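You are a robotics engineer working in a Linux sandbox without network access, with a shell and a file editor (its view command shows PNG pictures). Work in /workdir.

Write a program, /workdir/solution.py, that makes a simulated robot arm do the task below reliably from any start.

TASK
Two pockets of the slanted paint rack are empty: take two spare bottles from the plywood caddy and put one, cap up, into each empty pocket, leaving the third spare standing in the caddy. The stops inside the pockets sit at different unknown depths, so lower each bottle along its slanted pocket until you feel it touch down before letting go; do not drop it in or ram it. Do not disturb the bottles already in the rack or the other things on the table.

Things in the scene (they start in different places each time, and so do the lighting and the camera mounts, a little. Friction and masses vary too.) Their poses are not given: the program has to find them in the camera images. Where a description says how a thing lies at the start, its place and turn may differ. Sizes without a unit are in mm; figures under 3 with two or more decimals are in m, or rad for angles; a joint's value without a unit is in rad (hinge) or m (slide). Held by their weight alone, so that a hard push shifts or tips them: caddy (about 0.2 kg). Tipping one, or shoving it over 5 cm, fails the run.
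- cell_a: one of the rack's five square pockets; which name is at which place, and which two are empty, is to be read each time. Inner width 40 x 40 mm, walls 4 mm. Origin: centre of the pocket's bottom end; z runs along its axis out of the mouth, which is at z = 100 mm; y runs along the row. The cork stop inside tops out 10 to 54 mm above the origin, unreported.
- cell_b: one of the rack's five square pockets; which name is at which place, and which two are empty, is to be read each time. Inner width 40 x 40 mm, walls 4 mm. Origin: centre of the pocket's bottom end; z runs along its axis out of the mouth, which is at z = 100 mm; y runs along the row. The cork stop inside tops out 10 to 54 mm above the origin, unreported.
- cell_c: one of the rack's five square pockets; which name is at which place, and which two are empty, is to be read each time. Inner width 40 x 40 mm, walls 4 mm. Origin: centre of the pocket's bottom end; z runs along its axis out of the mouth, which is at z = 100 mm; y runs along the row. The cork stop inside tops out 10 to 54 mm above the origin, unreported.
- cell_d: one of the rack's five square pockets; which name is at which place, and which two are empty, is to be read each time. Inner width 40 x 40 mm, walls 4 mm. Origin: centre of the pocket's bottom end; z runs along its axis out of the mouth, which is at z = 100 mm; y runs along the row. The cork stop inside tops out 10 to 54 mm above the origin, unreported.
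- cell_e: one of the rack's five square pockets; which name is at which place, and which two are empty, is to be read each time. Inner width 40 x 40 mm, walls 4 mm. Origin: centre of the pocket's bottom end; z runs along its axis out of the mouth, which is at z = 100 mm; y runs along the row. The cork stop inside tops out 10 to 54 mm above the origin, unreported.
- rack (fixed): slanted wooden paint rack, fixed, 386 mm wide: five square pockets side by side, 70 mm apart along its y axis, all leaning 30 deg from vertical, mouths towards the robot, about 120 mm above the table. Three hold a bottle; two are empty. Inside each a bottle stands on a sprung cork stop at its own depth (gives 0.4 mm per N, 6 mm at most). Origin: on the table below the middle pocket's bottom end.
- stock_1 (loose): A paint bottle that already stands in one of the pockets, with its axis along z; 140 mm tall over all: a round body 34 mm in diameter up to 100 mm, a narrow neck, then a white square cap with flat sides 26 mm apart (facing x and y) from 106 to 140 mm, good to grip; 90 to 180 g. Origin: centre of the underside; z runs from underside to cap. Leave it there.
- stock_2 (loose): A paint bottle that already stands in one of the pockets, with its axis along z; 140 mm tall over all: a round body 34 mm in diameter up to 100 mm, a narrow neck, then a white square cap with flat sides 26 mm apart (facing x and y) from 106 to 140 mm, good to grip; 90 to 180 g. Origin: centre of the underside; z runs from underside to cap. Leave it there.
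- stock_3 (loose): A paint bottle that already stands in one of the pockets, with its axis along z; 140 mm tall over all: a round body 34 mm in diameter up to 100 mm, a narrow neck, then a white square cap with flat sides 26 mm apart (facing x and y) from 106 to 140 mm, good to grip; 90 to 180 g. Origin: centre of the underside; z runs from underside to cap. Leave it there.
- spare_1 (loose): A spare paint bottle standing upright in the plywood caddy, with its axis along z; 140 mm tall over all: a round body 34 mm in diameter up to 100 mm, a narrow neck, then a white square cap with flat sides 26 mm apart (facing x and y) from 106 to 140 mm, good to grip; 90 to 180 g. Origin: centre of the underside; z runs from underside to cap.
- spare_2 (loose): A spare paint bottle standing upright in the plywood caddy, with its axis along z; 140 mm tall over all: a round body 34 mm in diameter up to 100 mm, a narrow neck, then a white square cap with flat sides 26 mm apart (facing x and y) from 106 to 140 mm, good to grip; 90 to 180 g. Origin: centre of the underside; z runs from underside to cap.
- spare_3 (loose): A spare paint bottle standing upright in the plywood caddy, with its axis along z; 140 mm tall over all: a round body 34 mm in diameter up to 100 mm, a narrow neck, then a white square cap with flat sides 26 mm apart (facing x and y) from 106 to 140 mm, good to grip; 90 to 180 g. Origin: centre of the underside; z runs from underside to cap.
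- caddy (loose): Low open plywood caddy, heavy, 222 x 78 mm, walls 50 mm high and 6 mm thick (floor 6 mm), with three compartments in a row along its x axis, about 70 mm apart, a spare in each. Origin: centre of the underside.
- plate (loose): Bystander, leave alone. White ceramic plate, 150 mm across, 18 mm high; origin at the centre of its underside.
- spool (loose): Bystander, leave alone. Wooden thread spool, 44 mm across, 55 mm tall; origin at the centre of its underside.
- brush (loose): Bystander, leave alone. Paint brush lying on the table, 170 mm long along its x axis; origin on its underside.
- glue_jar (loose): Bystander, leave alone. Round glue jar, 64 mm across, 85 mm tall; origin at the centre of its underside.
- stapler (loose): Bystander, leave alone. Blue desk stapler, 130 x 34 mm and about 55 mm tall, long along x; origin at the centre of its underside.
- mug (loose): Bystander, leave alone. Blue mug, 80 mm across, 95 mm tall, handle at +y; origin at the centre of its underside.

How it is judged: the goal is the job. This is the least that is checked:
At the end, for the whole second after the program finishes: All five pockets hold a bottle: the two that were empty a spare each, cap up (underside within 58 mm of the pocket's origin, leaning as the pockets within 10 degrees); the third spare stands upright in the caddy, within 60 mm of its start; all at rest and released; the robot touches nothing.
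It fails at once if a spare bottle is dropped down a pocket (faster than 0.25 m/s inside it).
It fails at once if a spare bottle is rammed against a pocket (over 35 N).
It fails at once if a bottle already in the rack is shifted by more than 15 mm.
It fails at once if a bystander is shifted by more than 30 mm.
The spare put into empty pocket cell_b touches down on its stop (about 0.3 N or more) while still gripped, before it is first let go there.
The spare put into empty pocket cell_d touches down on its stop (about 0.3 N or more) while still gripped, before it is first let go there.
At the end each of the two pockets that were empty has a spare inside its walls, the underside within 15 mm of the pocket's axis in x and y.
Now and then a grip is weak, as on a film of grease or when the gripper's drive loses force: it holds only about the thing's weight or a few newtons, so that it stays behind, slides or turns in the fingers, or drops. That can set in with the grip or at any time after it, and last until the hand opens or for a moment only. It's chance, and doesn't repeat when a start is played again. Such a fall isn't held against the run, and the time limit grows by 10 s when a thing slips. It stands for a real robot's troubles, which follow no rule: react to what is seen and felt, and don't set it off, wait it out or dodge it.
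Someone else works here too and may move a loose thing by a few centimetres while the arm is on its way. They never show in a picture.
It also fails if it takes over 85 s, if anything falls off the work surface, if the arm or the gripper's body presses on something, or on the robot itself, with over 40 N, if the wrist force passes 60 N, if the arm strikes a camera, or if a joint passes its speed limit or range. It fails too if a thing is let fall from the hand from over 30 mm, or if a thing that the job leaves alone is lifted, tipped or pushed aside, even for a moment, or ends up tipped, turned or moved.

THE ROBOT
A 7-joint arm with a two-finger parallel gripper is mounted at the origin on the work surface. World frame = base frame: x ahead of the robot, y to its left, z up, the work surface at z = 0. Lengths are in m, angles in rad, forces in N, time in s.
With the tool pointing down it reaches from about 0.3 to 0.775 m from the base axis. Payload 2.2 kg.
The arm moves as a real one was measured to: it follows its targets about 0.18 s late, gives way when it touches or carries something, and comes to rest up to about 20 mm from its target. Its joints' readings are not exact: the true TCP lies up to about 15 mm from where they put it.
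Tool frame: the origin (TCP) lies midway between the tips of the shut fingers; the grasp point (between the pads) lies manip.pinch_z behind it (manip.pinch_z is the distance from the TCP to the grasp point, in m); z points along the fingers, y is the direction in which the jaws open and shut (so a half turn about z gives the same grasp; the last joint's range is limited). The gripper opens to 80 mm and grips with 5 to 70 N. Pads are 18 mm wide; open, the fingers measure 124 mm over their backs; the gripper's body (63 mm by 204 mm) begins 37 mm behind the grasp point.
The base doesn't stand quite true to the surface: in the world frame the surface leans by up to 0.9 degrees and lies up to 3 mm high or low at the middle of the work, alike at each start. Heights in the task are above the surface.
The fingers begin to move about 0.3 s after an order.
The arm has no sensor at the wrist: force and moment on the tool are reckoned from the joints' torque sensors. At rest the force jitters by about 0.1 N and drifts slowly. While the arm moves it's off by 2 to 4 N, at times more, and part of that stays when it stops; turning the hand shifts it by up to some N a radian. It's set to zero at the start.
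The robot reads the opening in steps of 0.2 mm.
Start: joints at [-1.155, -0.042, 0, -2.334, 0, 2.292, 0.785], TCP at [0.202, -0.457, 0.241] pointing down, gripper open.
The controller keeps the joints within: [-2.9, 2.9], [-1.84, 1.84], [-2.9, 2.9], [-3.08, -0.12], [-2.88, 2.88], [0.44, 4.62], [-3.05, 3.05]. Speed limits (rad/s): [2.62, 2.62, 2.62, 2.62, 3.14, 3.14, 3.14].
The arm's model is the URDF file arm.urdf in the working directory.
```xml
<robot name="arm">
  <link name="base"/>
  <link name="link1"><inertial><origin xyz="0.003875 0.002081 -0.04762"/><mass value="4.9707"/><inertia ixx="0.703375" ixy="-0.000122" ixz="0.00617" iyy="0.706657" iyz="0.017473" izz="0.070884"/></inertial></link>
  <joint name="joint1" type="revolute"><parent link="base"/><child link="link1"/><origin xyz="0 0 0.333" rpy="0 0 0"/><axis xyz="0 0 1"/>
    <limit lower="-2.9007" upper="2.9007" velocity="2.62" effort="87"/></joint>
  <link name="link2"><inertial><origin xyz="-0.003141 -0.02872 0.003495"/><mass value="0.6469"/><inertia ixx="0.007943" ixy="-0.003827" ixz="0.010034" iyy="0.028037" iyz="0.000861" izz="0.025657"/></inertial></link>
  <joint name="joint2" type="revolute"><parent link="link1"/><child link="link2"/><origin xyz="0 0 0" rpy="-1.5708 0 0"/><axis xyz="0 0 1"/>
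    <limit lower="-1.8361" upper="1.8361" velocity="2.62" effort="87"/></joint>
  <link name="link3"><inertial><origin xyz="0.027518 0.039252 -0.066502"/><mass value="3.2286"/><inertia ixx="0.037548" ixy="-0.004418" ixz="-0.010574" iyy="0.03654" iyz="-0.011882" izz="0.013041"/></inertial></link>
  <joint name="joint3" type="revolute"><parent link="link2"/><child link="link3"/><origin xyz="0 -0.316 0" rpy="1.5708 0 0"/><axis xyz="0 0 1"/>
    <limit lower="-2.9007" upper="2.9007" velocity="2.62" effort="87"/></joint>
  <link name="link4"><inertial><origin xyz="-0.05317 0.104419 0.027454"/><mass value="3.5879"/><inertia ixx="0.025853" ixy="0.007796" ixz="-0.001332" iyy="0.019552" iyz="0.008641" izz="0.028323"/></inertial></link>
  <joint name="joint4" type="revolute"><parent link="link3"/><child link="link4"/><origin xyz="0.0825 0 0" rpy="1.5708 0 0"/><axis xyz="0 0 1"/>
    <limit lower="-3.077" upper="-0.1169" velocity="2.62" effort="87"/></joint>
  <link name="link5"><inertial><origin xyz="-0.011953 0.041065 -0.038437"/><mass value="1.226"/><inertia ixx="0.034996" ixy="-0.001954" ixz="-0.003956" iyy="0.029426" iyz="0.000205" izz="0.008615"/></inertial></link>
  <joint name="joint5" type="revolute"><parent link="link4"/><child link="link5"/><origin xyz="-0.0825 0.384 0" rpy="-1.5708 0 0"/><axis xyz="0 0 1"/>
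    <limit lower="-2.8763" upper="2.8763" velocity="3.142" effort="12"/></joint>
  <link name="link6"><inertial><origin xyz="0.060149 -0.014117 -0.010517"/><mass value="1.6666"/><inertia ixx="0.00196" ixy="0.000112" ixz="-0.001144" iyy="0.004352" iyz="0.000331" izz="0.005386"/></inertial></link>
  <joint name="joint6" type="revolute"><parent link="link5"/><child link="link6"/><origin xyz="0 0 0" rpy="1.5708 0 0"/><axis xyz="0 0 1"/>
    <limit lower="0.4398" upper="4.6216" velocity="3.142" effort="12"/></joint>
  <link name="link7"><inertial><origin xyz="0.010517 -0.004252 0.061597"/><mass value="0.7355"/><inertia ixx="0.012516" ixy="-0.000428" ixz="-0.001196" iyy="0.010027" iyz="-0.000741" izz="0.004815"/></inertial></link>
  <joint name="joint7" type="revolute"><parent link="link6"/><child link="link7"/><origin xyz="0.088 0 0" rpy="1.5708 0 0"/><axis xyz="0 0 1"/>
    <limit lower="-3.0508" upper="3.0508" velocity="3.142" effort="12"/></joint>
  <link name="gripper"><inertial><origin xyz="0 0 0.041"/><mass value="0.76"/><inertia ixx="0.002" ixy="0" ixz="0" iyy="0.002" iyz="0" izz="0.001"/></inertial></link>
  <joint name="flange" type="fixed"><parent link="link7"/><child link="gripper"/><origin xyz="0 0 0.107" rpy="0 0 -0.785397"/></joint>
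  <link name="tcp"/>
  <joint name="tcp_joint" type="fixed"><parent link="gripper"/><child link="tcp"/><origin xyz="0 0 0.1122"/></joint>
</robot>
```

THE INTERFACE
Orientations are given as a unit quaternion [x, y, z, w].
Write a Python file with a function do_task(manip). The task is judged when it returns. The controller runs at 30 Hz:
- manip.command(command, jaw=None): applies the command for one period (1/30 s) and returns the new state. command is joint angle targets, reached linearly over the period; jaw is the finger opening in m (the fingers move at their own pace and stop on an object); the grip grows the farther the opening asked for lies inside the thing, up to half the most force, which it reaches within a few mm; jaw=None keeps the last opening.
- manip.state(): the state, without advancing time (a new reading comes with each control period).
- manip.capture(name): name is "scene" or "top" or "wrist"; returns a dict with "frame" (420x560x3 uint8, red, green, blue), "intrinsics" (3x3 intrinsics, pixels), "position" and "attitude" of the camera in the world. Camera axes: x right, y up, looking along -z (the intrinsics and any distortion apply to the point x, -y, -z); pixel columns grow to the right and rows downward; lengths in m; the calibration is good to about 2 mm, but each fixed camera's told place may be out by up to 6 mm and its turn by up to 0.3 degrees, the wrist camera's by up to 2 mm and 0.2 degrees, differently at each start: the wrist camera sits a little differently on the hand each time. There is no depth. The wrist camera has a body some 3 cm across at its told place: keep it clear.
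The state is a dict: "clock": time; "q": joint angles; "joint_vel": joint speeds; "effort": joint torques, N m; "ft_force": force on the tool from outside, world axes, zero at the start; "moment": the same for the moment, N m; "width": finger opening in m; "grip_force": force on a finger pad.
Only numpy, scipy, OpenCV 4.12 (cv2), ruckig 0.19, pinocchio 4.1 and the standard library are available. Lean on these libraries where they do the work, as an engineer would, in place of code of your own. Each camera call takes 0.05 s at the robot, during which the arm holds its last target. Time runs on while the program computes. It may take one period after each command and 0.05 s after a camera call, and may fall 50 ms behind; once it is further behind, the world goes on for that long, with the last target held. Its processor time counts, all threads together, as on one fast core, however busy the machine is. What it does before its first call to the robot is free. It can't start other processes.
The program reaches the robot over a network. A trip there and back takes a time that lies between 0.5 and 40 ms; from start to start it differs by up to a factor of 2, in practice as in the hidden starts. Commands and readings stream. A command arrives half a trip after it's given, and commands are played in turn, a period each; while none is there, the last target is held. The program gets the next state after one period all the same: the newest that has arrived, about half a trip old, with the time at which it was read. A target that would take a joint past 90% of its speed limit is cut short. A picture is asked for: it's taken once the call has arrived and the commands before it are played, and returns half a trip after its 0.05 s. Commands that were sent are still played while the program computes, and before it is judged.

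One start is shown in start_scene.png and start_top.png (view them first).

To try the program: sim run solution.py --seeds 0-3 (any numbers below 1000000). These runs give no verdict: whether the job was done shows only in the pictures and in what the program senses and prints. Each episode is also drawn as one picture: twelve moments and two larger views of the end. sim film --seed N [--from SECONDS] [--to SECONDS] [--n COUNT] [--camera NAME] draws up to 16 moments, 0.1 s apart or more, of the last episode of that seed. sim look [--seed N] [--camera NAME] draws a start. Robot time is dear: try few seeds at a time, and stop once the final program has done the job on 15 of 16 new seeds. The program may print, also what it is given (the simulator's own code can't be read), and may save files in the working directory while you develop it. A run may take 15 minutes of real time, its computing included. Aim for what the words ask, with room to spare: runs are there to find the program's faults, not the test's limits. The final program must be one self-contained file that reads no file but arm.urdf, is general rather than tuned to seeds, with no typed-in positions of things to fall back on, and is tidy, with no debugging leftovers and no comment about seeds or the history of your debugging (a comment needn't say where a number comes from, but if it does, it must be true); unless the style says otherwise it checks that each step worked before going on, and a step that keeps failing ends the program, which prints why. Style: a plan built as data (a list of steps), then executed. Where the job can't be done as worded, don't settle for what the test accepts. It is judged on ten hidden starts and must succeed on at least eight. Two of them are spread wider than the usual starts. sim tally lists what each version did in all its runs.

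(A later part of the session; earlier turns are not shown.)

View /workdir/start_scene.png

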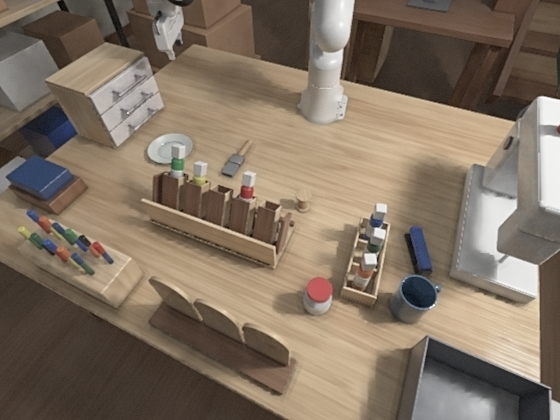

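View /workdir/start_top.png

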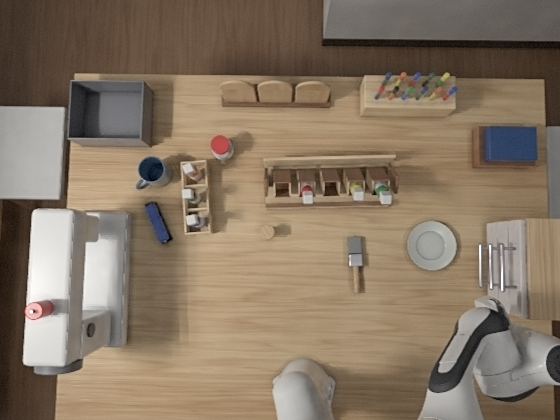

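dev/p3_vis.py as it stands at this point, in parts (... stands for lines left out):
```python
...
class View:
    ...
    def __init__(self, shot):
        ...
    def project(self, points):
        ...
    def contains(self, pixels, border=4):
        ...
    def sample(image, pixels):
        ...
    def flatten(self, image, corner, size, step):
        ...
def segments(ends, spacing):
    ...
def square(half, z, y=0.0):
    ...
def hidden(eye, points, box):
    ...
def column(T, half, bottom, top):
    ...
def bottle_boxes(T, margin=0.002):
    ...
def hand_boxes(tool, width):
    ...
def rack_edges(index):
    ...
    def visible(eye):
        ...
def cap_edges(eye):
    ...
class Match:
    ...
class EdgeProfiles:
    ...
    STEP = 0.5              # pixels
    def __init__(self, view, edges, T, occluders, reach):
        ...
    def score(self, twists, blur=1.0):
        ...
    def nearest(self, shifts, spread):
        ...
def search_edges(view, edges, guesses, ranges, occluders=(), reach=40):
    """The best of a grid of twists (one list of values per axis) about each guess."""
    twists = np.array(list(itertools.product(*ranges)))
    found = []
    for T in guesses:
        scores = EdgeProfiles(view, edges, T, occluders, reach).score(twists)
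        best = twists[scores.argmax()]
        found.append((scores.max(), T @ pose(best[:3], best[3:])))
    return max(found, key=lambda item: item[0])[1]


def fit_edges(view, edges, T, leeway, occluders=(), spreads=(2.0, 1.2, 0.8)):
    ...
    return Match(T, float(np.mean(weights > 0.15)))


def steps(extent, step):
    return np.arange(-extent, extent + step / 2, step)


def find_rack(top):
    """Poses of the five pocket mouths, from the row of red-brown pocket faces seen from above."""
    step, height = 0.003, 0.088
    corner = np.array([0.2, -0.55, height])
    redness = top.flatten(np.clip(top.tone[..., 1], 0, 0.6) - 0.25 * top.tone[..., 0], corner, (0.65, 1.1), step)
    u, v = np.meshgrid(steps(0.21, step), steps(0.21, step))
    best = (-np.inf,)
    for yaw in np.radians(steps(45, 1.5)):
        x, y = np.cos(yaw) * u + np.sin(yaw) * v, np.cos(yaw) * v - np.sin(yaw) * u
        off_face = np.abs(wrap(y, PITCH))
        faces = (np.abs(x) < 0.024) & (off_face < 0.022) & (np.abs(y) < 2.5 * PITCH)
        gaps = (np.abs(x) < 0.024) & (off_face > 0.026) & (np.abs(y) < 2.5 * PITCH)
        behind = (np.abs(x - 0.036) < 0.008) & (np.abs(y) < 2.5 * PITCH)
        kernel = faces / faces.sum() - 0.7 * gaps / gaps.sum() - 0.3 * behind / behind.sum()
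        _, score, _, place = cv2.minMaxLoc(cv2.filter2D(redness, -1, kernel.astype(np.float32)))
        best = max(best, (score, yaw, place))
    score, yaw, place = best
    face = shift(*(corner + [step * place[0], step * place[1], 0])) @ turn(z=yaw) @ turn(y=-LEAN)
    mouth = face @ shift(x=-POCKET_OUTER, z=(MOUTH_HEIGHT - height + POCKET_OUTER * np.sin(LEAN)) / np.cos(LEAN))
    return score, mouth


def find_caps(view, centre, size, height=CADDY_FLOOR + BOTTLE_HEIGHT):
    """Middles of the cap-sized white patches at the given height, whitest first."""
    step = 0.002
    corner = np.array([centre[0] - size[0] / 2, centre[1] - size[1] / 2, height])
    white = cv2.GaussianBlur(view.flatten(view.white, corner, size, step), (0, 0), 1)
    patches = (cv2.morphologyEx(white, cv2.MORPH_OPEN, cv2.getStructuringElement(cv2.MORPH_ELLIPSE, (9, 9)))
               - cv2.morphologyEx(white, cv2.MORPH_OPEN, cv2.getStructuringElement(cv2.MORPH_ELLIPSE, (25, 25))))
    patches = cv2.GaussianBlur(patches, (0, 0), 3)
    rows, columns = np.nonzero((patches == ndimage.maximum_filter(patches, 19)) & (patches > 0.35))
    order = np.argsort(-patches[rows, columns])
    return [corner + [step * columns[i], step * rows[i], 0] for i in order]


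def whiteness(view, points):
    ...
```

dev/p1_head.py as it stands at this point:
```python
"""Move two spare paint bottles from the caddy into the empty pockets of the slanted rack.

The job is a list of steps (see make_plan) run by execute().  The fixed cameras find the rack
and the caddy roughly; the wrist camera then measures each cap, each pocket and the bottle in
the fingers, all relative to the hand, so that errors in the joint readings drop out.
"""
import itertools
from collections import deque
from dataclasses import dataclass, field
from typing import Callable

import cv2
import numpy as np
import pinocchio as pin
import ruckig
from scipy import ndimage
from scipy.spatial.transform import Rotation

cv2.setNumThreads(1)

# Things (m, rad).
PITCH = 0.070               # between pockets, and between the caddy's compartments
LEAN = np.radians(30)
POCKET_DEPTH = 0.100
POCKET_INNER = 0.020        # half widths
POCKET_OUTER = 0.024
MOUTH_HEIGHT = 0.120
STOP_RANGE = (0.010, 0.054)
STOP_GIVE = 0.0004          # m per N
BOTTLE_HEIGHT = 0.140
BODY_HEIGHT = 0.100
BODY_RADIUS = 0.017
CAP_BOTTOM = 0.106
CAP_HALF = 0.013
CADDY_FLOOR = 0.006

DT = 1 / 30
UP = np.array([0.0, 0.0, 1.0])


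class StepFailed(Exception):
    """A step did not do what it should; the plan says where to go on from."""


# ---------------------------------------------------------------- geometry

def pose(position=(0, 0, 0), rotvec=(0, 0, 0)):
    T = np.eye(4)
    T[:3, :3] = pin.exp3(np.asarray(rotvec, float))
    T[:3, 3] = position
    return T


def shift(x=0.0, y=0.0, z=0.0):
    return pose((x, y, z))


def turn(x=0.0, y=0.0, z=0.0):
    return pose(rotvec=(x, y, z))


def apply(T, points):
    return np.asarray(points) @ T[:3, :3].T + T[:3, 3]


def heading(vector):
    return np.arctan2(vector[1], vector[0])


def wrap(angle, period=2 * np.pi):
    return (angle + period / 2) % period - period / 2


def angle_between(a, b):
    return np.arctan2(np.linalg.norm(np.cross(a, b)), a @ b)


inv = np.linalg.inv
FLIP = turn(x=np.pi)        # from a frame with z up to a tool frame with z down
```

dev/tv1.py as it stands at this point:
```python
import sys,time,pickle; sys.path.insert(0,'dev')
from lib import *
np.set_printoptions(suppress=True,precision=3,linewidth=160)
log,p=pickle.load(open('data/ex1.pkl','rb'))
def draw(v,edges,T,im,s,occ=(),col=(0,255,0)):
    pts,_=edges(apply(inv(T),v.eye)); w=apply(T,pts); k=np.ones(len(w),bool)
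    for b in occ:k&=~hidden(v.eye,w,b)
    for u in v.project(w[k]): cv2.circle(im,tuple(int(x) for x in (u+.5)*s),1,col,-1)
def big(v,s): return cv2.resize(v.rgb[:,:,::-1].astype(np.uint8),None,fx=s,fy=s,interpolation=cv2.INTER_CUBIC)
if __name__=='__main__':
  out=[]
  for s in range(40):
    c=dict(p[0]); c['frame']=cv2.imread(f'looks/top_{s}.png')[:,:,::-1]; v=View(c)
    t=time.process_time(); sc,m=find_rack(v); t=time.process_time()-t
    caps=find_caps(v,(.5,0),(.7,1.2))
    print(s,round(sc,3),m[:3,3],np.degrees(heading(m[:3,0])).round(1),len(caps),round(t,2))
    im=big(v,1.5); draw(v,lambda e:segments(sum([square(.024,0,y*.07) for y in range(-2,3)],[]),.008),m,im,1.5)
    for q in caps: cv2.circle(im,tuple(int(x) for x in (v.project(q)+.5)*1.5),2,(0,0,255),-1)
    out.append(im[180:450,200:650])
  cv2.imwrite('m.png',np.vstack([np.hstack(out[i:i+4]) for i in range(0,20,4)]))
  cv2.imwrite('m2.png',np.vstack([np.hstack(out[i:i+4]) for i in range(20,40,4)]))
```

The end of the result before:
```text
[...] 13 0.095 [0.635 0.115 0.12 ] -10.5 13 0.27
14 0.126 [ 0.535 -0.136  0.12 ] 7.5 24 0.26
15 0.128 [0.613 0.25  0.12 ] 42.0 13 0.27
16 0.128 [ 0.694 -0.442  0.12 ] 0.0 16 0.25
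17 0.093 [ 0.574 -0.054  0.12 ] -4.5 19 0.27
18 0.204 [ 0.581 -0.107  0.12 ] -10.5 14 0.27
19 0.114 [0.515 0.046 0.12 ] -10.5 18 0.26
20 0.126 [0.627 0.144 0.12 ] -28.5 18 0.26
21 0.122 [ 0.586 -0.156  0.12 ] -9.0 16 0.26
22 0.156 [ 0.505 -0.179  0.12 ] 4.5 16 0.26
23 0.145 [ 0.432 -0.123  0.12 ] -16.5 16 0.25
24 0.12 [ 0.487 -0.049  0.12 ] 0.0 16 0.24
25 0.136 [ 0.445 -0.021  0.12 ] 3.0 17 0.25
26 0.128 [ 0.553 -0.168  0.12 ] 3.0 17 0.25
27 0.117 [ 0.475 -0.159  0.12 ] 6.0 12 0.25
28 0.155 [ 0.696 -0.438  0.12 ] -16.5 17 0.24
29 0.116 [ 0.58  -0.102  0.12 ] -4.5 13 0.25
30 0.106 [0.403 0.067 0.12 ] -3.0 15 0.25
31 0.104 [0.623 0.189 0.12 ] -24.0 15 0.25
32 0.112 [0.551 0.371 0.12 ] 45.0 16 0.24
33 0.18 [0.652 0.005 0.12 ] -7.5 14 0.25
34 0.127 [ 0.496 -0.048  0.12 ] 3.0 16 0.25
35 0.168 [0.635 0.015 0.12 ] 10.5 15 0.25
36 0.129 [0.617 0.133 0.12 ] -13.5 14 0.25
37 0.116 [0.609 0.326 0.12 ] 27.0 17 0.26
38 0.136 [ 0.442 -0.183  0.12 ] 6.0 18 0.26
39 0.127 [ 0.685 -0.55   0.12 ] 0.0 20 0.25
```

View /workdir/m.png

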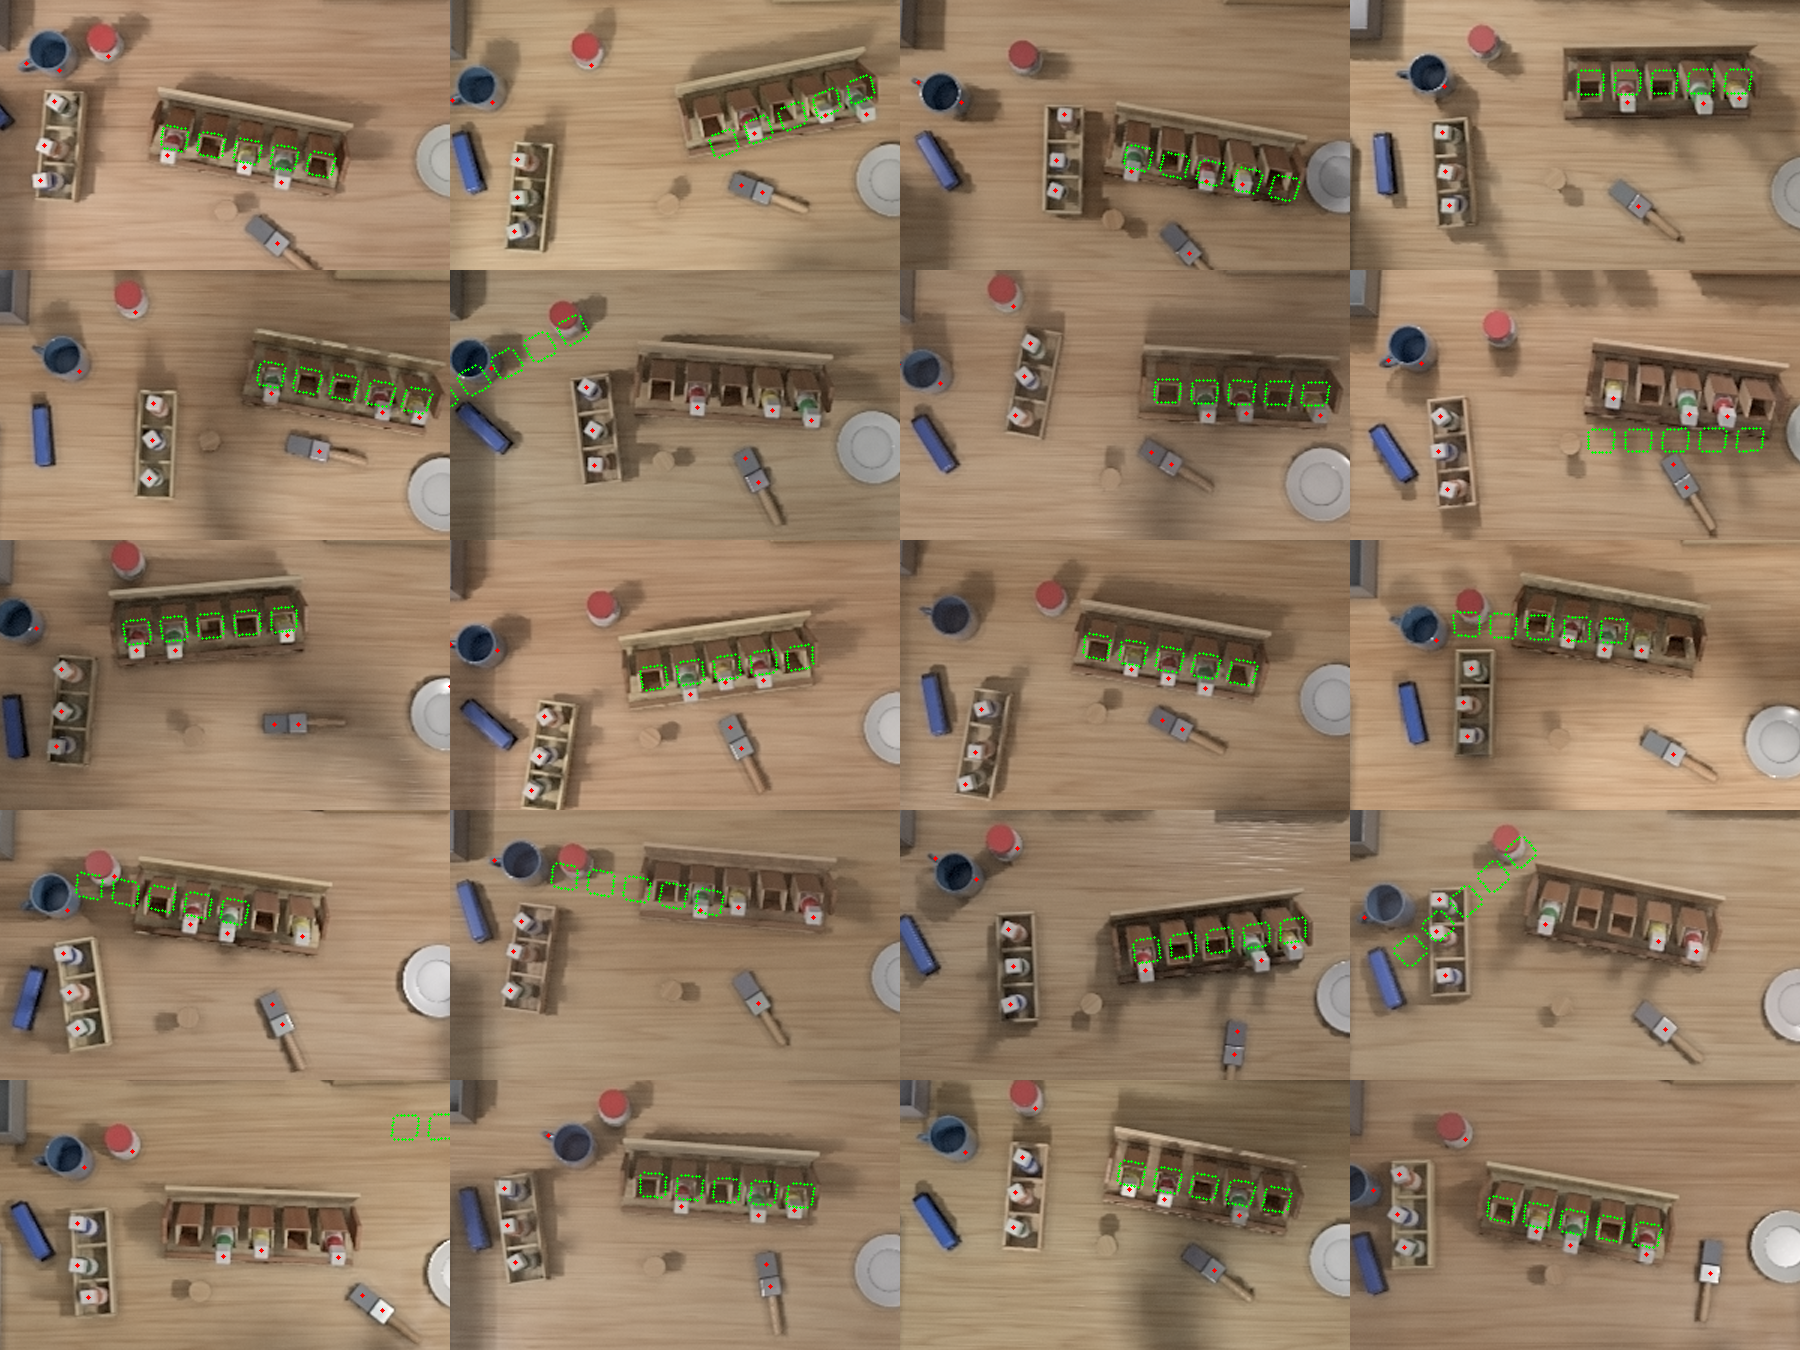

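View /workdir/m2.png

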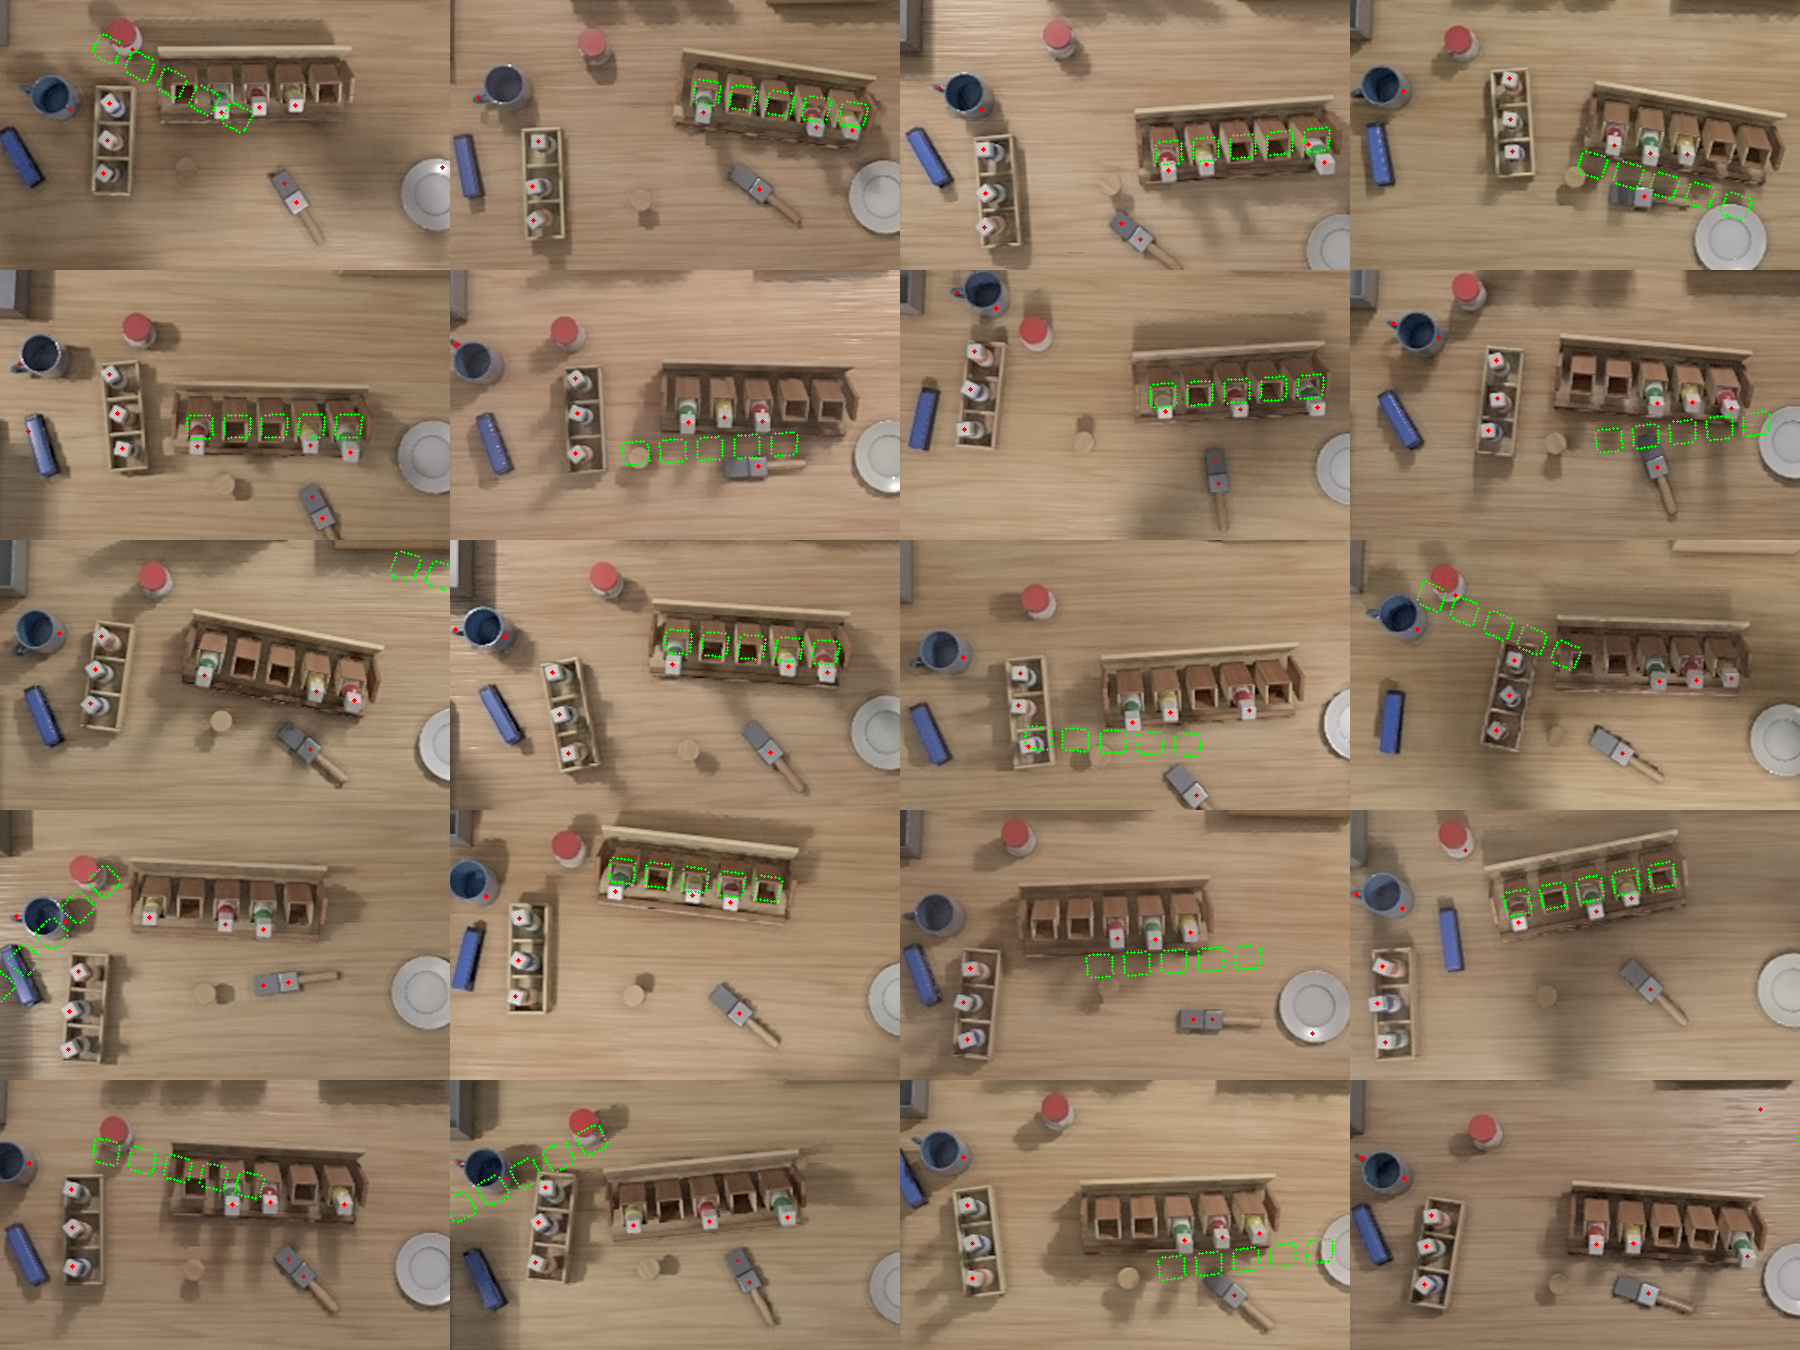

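```bash
cd /workdir; python3 - <<'E'
s=open('dev/p3_vis.py').read()
a=s.index('def find_rack'); b=s.index('def find_caps')
s=s[:a]+s[b:]
s=s.replace('''    return max(found, key=lambda item: item[0])[1]
''','''    return max(found, key=lambda item: item[0])
''').replace('"""The best of a grid of twists (one list of values per axis) about each guess."""','"""Score and pose of the best in a grid of twists (a list of values per axis) about each guess."""')
s+='''def rows_of_three(caps, direction, slack):
    """Triples of caps in a line at multiples of the pitch, ordered along the given direction."""
    for triple in itertools.combinations(sorted(caps, key=lambda cap: cap @ direction), 3):
        span = triple[2] - triple[0]
        along = span / np.linalg.norm(span)
        places = (np.array(triple) - triple[0]) @ along
        slots = np.rint(places / PITCH).astype(int)
        aside = np.linalg.norm(np.cross(triple[1] - triple[0], along))
        if (along @ direction > np.cos(np.radians(50)) and 0 < slots[1] < slots[2] <= 4
                and np.abs(places - slots * PITCH).max() < slack and aside < 0.028):
            yield np.array(triple), slots, along


def find_rack(top):
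    """The middle pocket's mouth and the filled pockets: rows of caps that the pockets' edges bear out."""
    cap_out = BOTTLE_HEIGHT + np.mean(STOP_RANGE) - POCKET_DEPTH
    caps = find_caps(top, WORK_CENTRE, WORK_SIZE, MOUTH_HEIGHT + cap_out * np.cos(LEAN))
    lean, leaning_edges = turn(y=-LEAN), rack_edges(2)

    def edges(eye):
        return tuple(apply(lean, part) for part in leaning_edges(apply(inv(lean), eye)))

    ranges = [steps(0.015, 0.0015), steps(0.006, 0.002), [0], [0], [0], np.radians(steps(3, 0.75))]
    found = []
    for triple, slots, along in rows_of_three(caps, np.array([0, 1, 0]), 0.016):
        stock = [column(shift(*cap), 0.02, -0.03, 0) for cap in triple]
        for first in range(5 - slots[2]):
            offset = shift(y=(2 - first - slots.mean()) * PITCH) @ shift(*(-cap_out * lean[:3, 2]))
            guesses = [shift(*triple.mean(axis=0)) @ turn(z=heading(along) + np.radians(skew - 90)) @ offset
                       for skew in (-6, 0, 6)]
            score, T = search_edges(top, edges, guesses, ranges, stock, reach=14)
            found.append((score, T @ lean, first + slots))
    if not found:
        raise StepFailed("no rack with three bottles in view")
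    found.sort(key=lambda item: -item[0]); print(np.round([f[0] for f in found],3),end=' ')
    return max(found, key=lambda item: item[0])[1:]


def find_spares(top, scene, rack):
    """The three caps standing in a row in the caddy."""
    caps = [cap for cap in find_caps(top, WORK_CENTRE, WORK_SIZE)
            if np.any(np.abs(apply(inv(rack), cap)[:2]) > [0.08, 0.175])]
    rows = [triple for triple, slots, _ in rows_of_three(caps, np.array([1, 0, 0]), 0.03) if slots[2] == 2]
    if not rows:
        raise StepFailed("no caddy with three bottles in view")
    print(len(rows),end=' ')
    return max(rows, key=lambda row: whiteness(top, row).min() + 0*whiteness(scene, row - 0.012 * UP).mean())


'''
open('dev/p3_vis.py','w').write(s)
s=open('dev/p1_head.py').read()
s=s.replace("DT = 1 / 30","WORK_CENTRE, WORK_SIZE = (0.5, 0.0), (0.6, 1.1)     # the part of the table that is searched\n\nDT = 1 / 30")
open('dev/p1_head.py','w').write(s)
s=open('dev/tv1.py').read()
s=s.replace("sc,m=find_rack(v)","m,sc=find_rack(v)").replace("round(sc,3)","sc").replace("find_caps(v,(.5,0),(.7,1.2))","find_spares(v,v,m)").replace("len(caps)","caps[1]")
open('dev/tv1.py','w').write(s)
E
cat dev/p1_head.py dev/p2_arm.py dev/p3_vis.py > dev/lib.py; OMP_NUM_THREADS=1 python3 dev/tv1.py
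```

View /workdir/m.png

View /workdir/m2.png

```text
[0.549 0.489] 2 0 [1 2 4] [0.492 0.002 0.12 ] -11.7 [0.508 0.378 0.146] 0.11
[0.53  0.474] 1 1 [0 1 3] [ 0.568 -0.163  0.12 ] 10.4 [0.412 0.334 0.146] 0.09
[0.578 0.535 0.52  0.501 0.296] 1 2 [1 2 4] [ 0.466 -0.108  0.12 ] -10.7 [0.48  0.17  0.146] 0.18
[0.558 0.497] 2 3 [0 1 3] [ 0.608 -0.123  0.12 ] -1.3 [0.46  0.284 0.146] 0.08
[0.499] 1 4 [0 1 4] [ 0.546 -0.182  0.12 ] -12.5 [0.462 0.178 0.146] 0.05
[0.559 0.499 0.26  0.237 0.174] 1 5 [0 1 3] [ 0.544 -0.069  0.12 ] -4.4 [0.48  0.196 0.146] 0.2
[0.464 0.404] 2 6 [0 2 3] [ 0.537 -0.178  0.12 ] -3.8 [0.58  0.23  0.146] 0.09
[0.571 0.505] 2 7 [1 2 4] [ 0.534 -0.17   0.12 ] -7.8 [0.442 0.296 0.146] 0.09
[0.523 0.391 0.327] 2 8 [0 3 4] [0.613 0.071 0.12 ] 4.8 [0.46  0.346 0.146] 0.13
[0.57  0.5   0.489] 2 9 [1 2 3] [ 0.534 -0.046  0.12 ] 7.2 [0.378 0.294 0.146] 0.13
[0.484 0.438 0.421] 1 10 [1 2 3] [ 0.549 -0.041  0.12 ] -9.2 [0.386 0.32  0.146] 0.12
[0.493 0.449 0.438] 1 11 [1 2 3] [ 0.604 -0.019  0.12 ] -10.9 [0.476 0.25  0.146] 0.12
[0.581 0.517 0.483 0.368] 2 12 [0 2 3] [0.579 0.036 0.12 ] -8.3 [0.44  0.33  0.146] 0.16
[0.533 0.464] 1 13 [0 2 3] [ 0.618 -0.078  0.12 ] -4.7 [0.516 0.342 0.146] 0.09
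[0.615] 1 14 [0 1 4] [ 0.516 -0.128  0.12 ] 6.6 [0.488 0.25  0.146] 0.06
[0.556] 1 15 [0 1 4] [ 0.563 -0.045  0.12 ] -12.1 [0.552 0.3   0.146] 0.06
[0.586 0.517] 1 16 [0 2 3] [ 0.482 -0.025  0.12 ] -2.6 [0.434 0.316 0.146] 0.1
[0.519 0.454] 1 17 [0 1 3] [ 0.567 -0.041  0.12 ] -4.3 [0.508 0.354 0.146] 0.09
[0.522 0.463 0.38  0.373 0.272 0.21  0.205 0.183] 3 18 [1 3 4] [ 0.566 -0.106  0.12 ] -10.1 [0.57  0.246 0.146] 0.33
[0.564 0.509] 2 19 [0 2 3] [0.504 0.047 0.12 ] -10.5 [0.53  0.372 0.146] 0.1
[0.521 0.471 0.461 0.461 0.457 0.413] 1 20 [1 2 3] [ 0.605 -0.018  0.12 ] 0.6 [0.518 0.262 0.146] 0.29
[0.568] 1 21 [0 1 4] [ 0.572 -0.148  0.12 ] -8.8 [0.432 0.306 0.146] 0.06
[0.593 0.234 0.232 0.202] 2 22 [0 3 4] [ 0.49  -0.176  0.12 ] 5.5 [0.42  0.302 0.146] 0.18
[0.542 0.479 0.411 0.324] 1 23 [2 3 4] [ 0.504 -0.165  0.12 ] -10.8 [0.556 0.164 0.146] 0.16
[0.553] 1 24 [0 1 4] [ 0.473 -0.044  0.12 ] -1.4 [0.512 0.242 0.146] 0.06
[0.524 0.48  0.404 0.383 0.367 0.341] 1 25 [2 3 4] [ 0.515 -0.119  0.12 ] 0.0 [0.512 0.224 0.146] 0.27
[0.486] 2 26 [0 2 4] [ 0.544 -0.166  0.12 ] 2.3 [0.556 0.33  0.146] 0.06
[0.569 0.497 0.41 ] 1 27 [0 1 2] [ 0.553 -0.107  0.12 ] -5.8 [0.538 0.188 0.146] 0.13
[0.609 0.311] 1 28 [0 1 4] [ 0.524 -0.061  0.12 ] -12.1 [0.538 0.284 0.146] 0.09
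[0.603] 1 29 [0 1 4] [ 0.565 -0.097  0.12 ] -3.7 [0.454 0.258 0.146] 0.07
[0.578 0.515 0.424] 1 30 [1 3 4] [ 0.481 -0.109  0.12 ] 4.2 [0.47  0.24  0.146] 0.12
[0.487 0.445 0.369] 1 31 [0 1 2] [ 0.536 -0.107  0.12 ] -4.1 [0.488 0.166 0.146] 0.12
[0.579 0.513 0.462] 2 32 [1 2 4] [0.594 0.04  0.12 ] -2.9 [0.406 0.33  0.146] 0.13
[0.55 0.51] 1 33 [1 2 4] [0.644 0.004 0.12 ] -7.5 [0.5   0.334 0.146] 0.08
[0.55  0.48  0.375] 1 34 [0 1 2] [0.56  0.061 0.12 ] 1.3 [0.422 0.342 0.146] 0.12
[0.49  0.433] 1 35 [1 2 4] [0.623 0.014 0.12 ] 9.8 [0.42  0.408 0.146] 0.09
[0.585 0.524] 1 36 [0 2 3] [ 0.569 -0.037  0.12 ] -3.6 [0.504 0.326 0.146] 0.09
[0.614] 1 37 [0 2 4] [ 0.542 -0.018  0.12 ] 5.9 [0.514 0.296 0.146] 0.07
[0.579 0.508 0.397] 2 38 [0 1 2] [ 0.503 -0.062  0.12 ] 1.4 [0.476 0.326 0.146] 0.13
[0.605] 2 39 [0 3 4] [ 0.483 -0.132  0.12 ] -5.0 [0.47  0.318 0.146] 0.06
```

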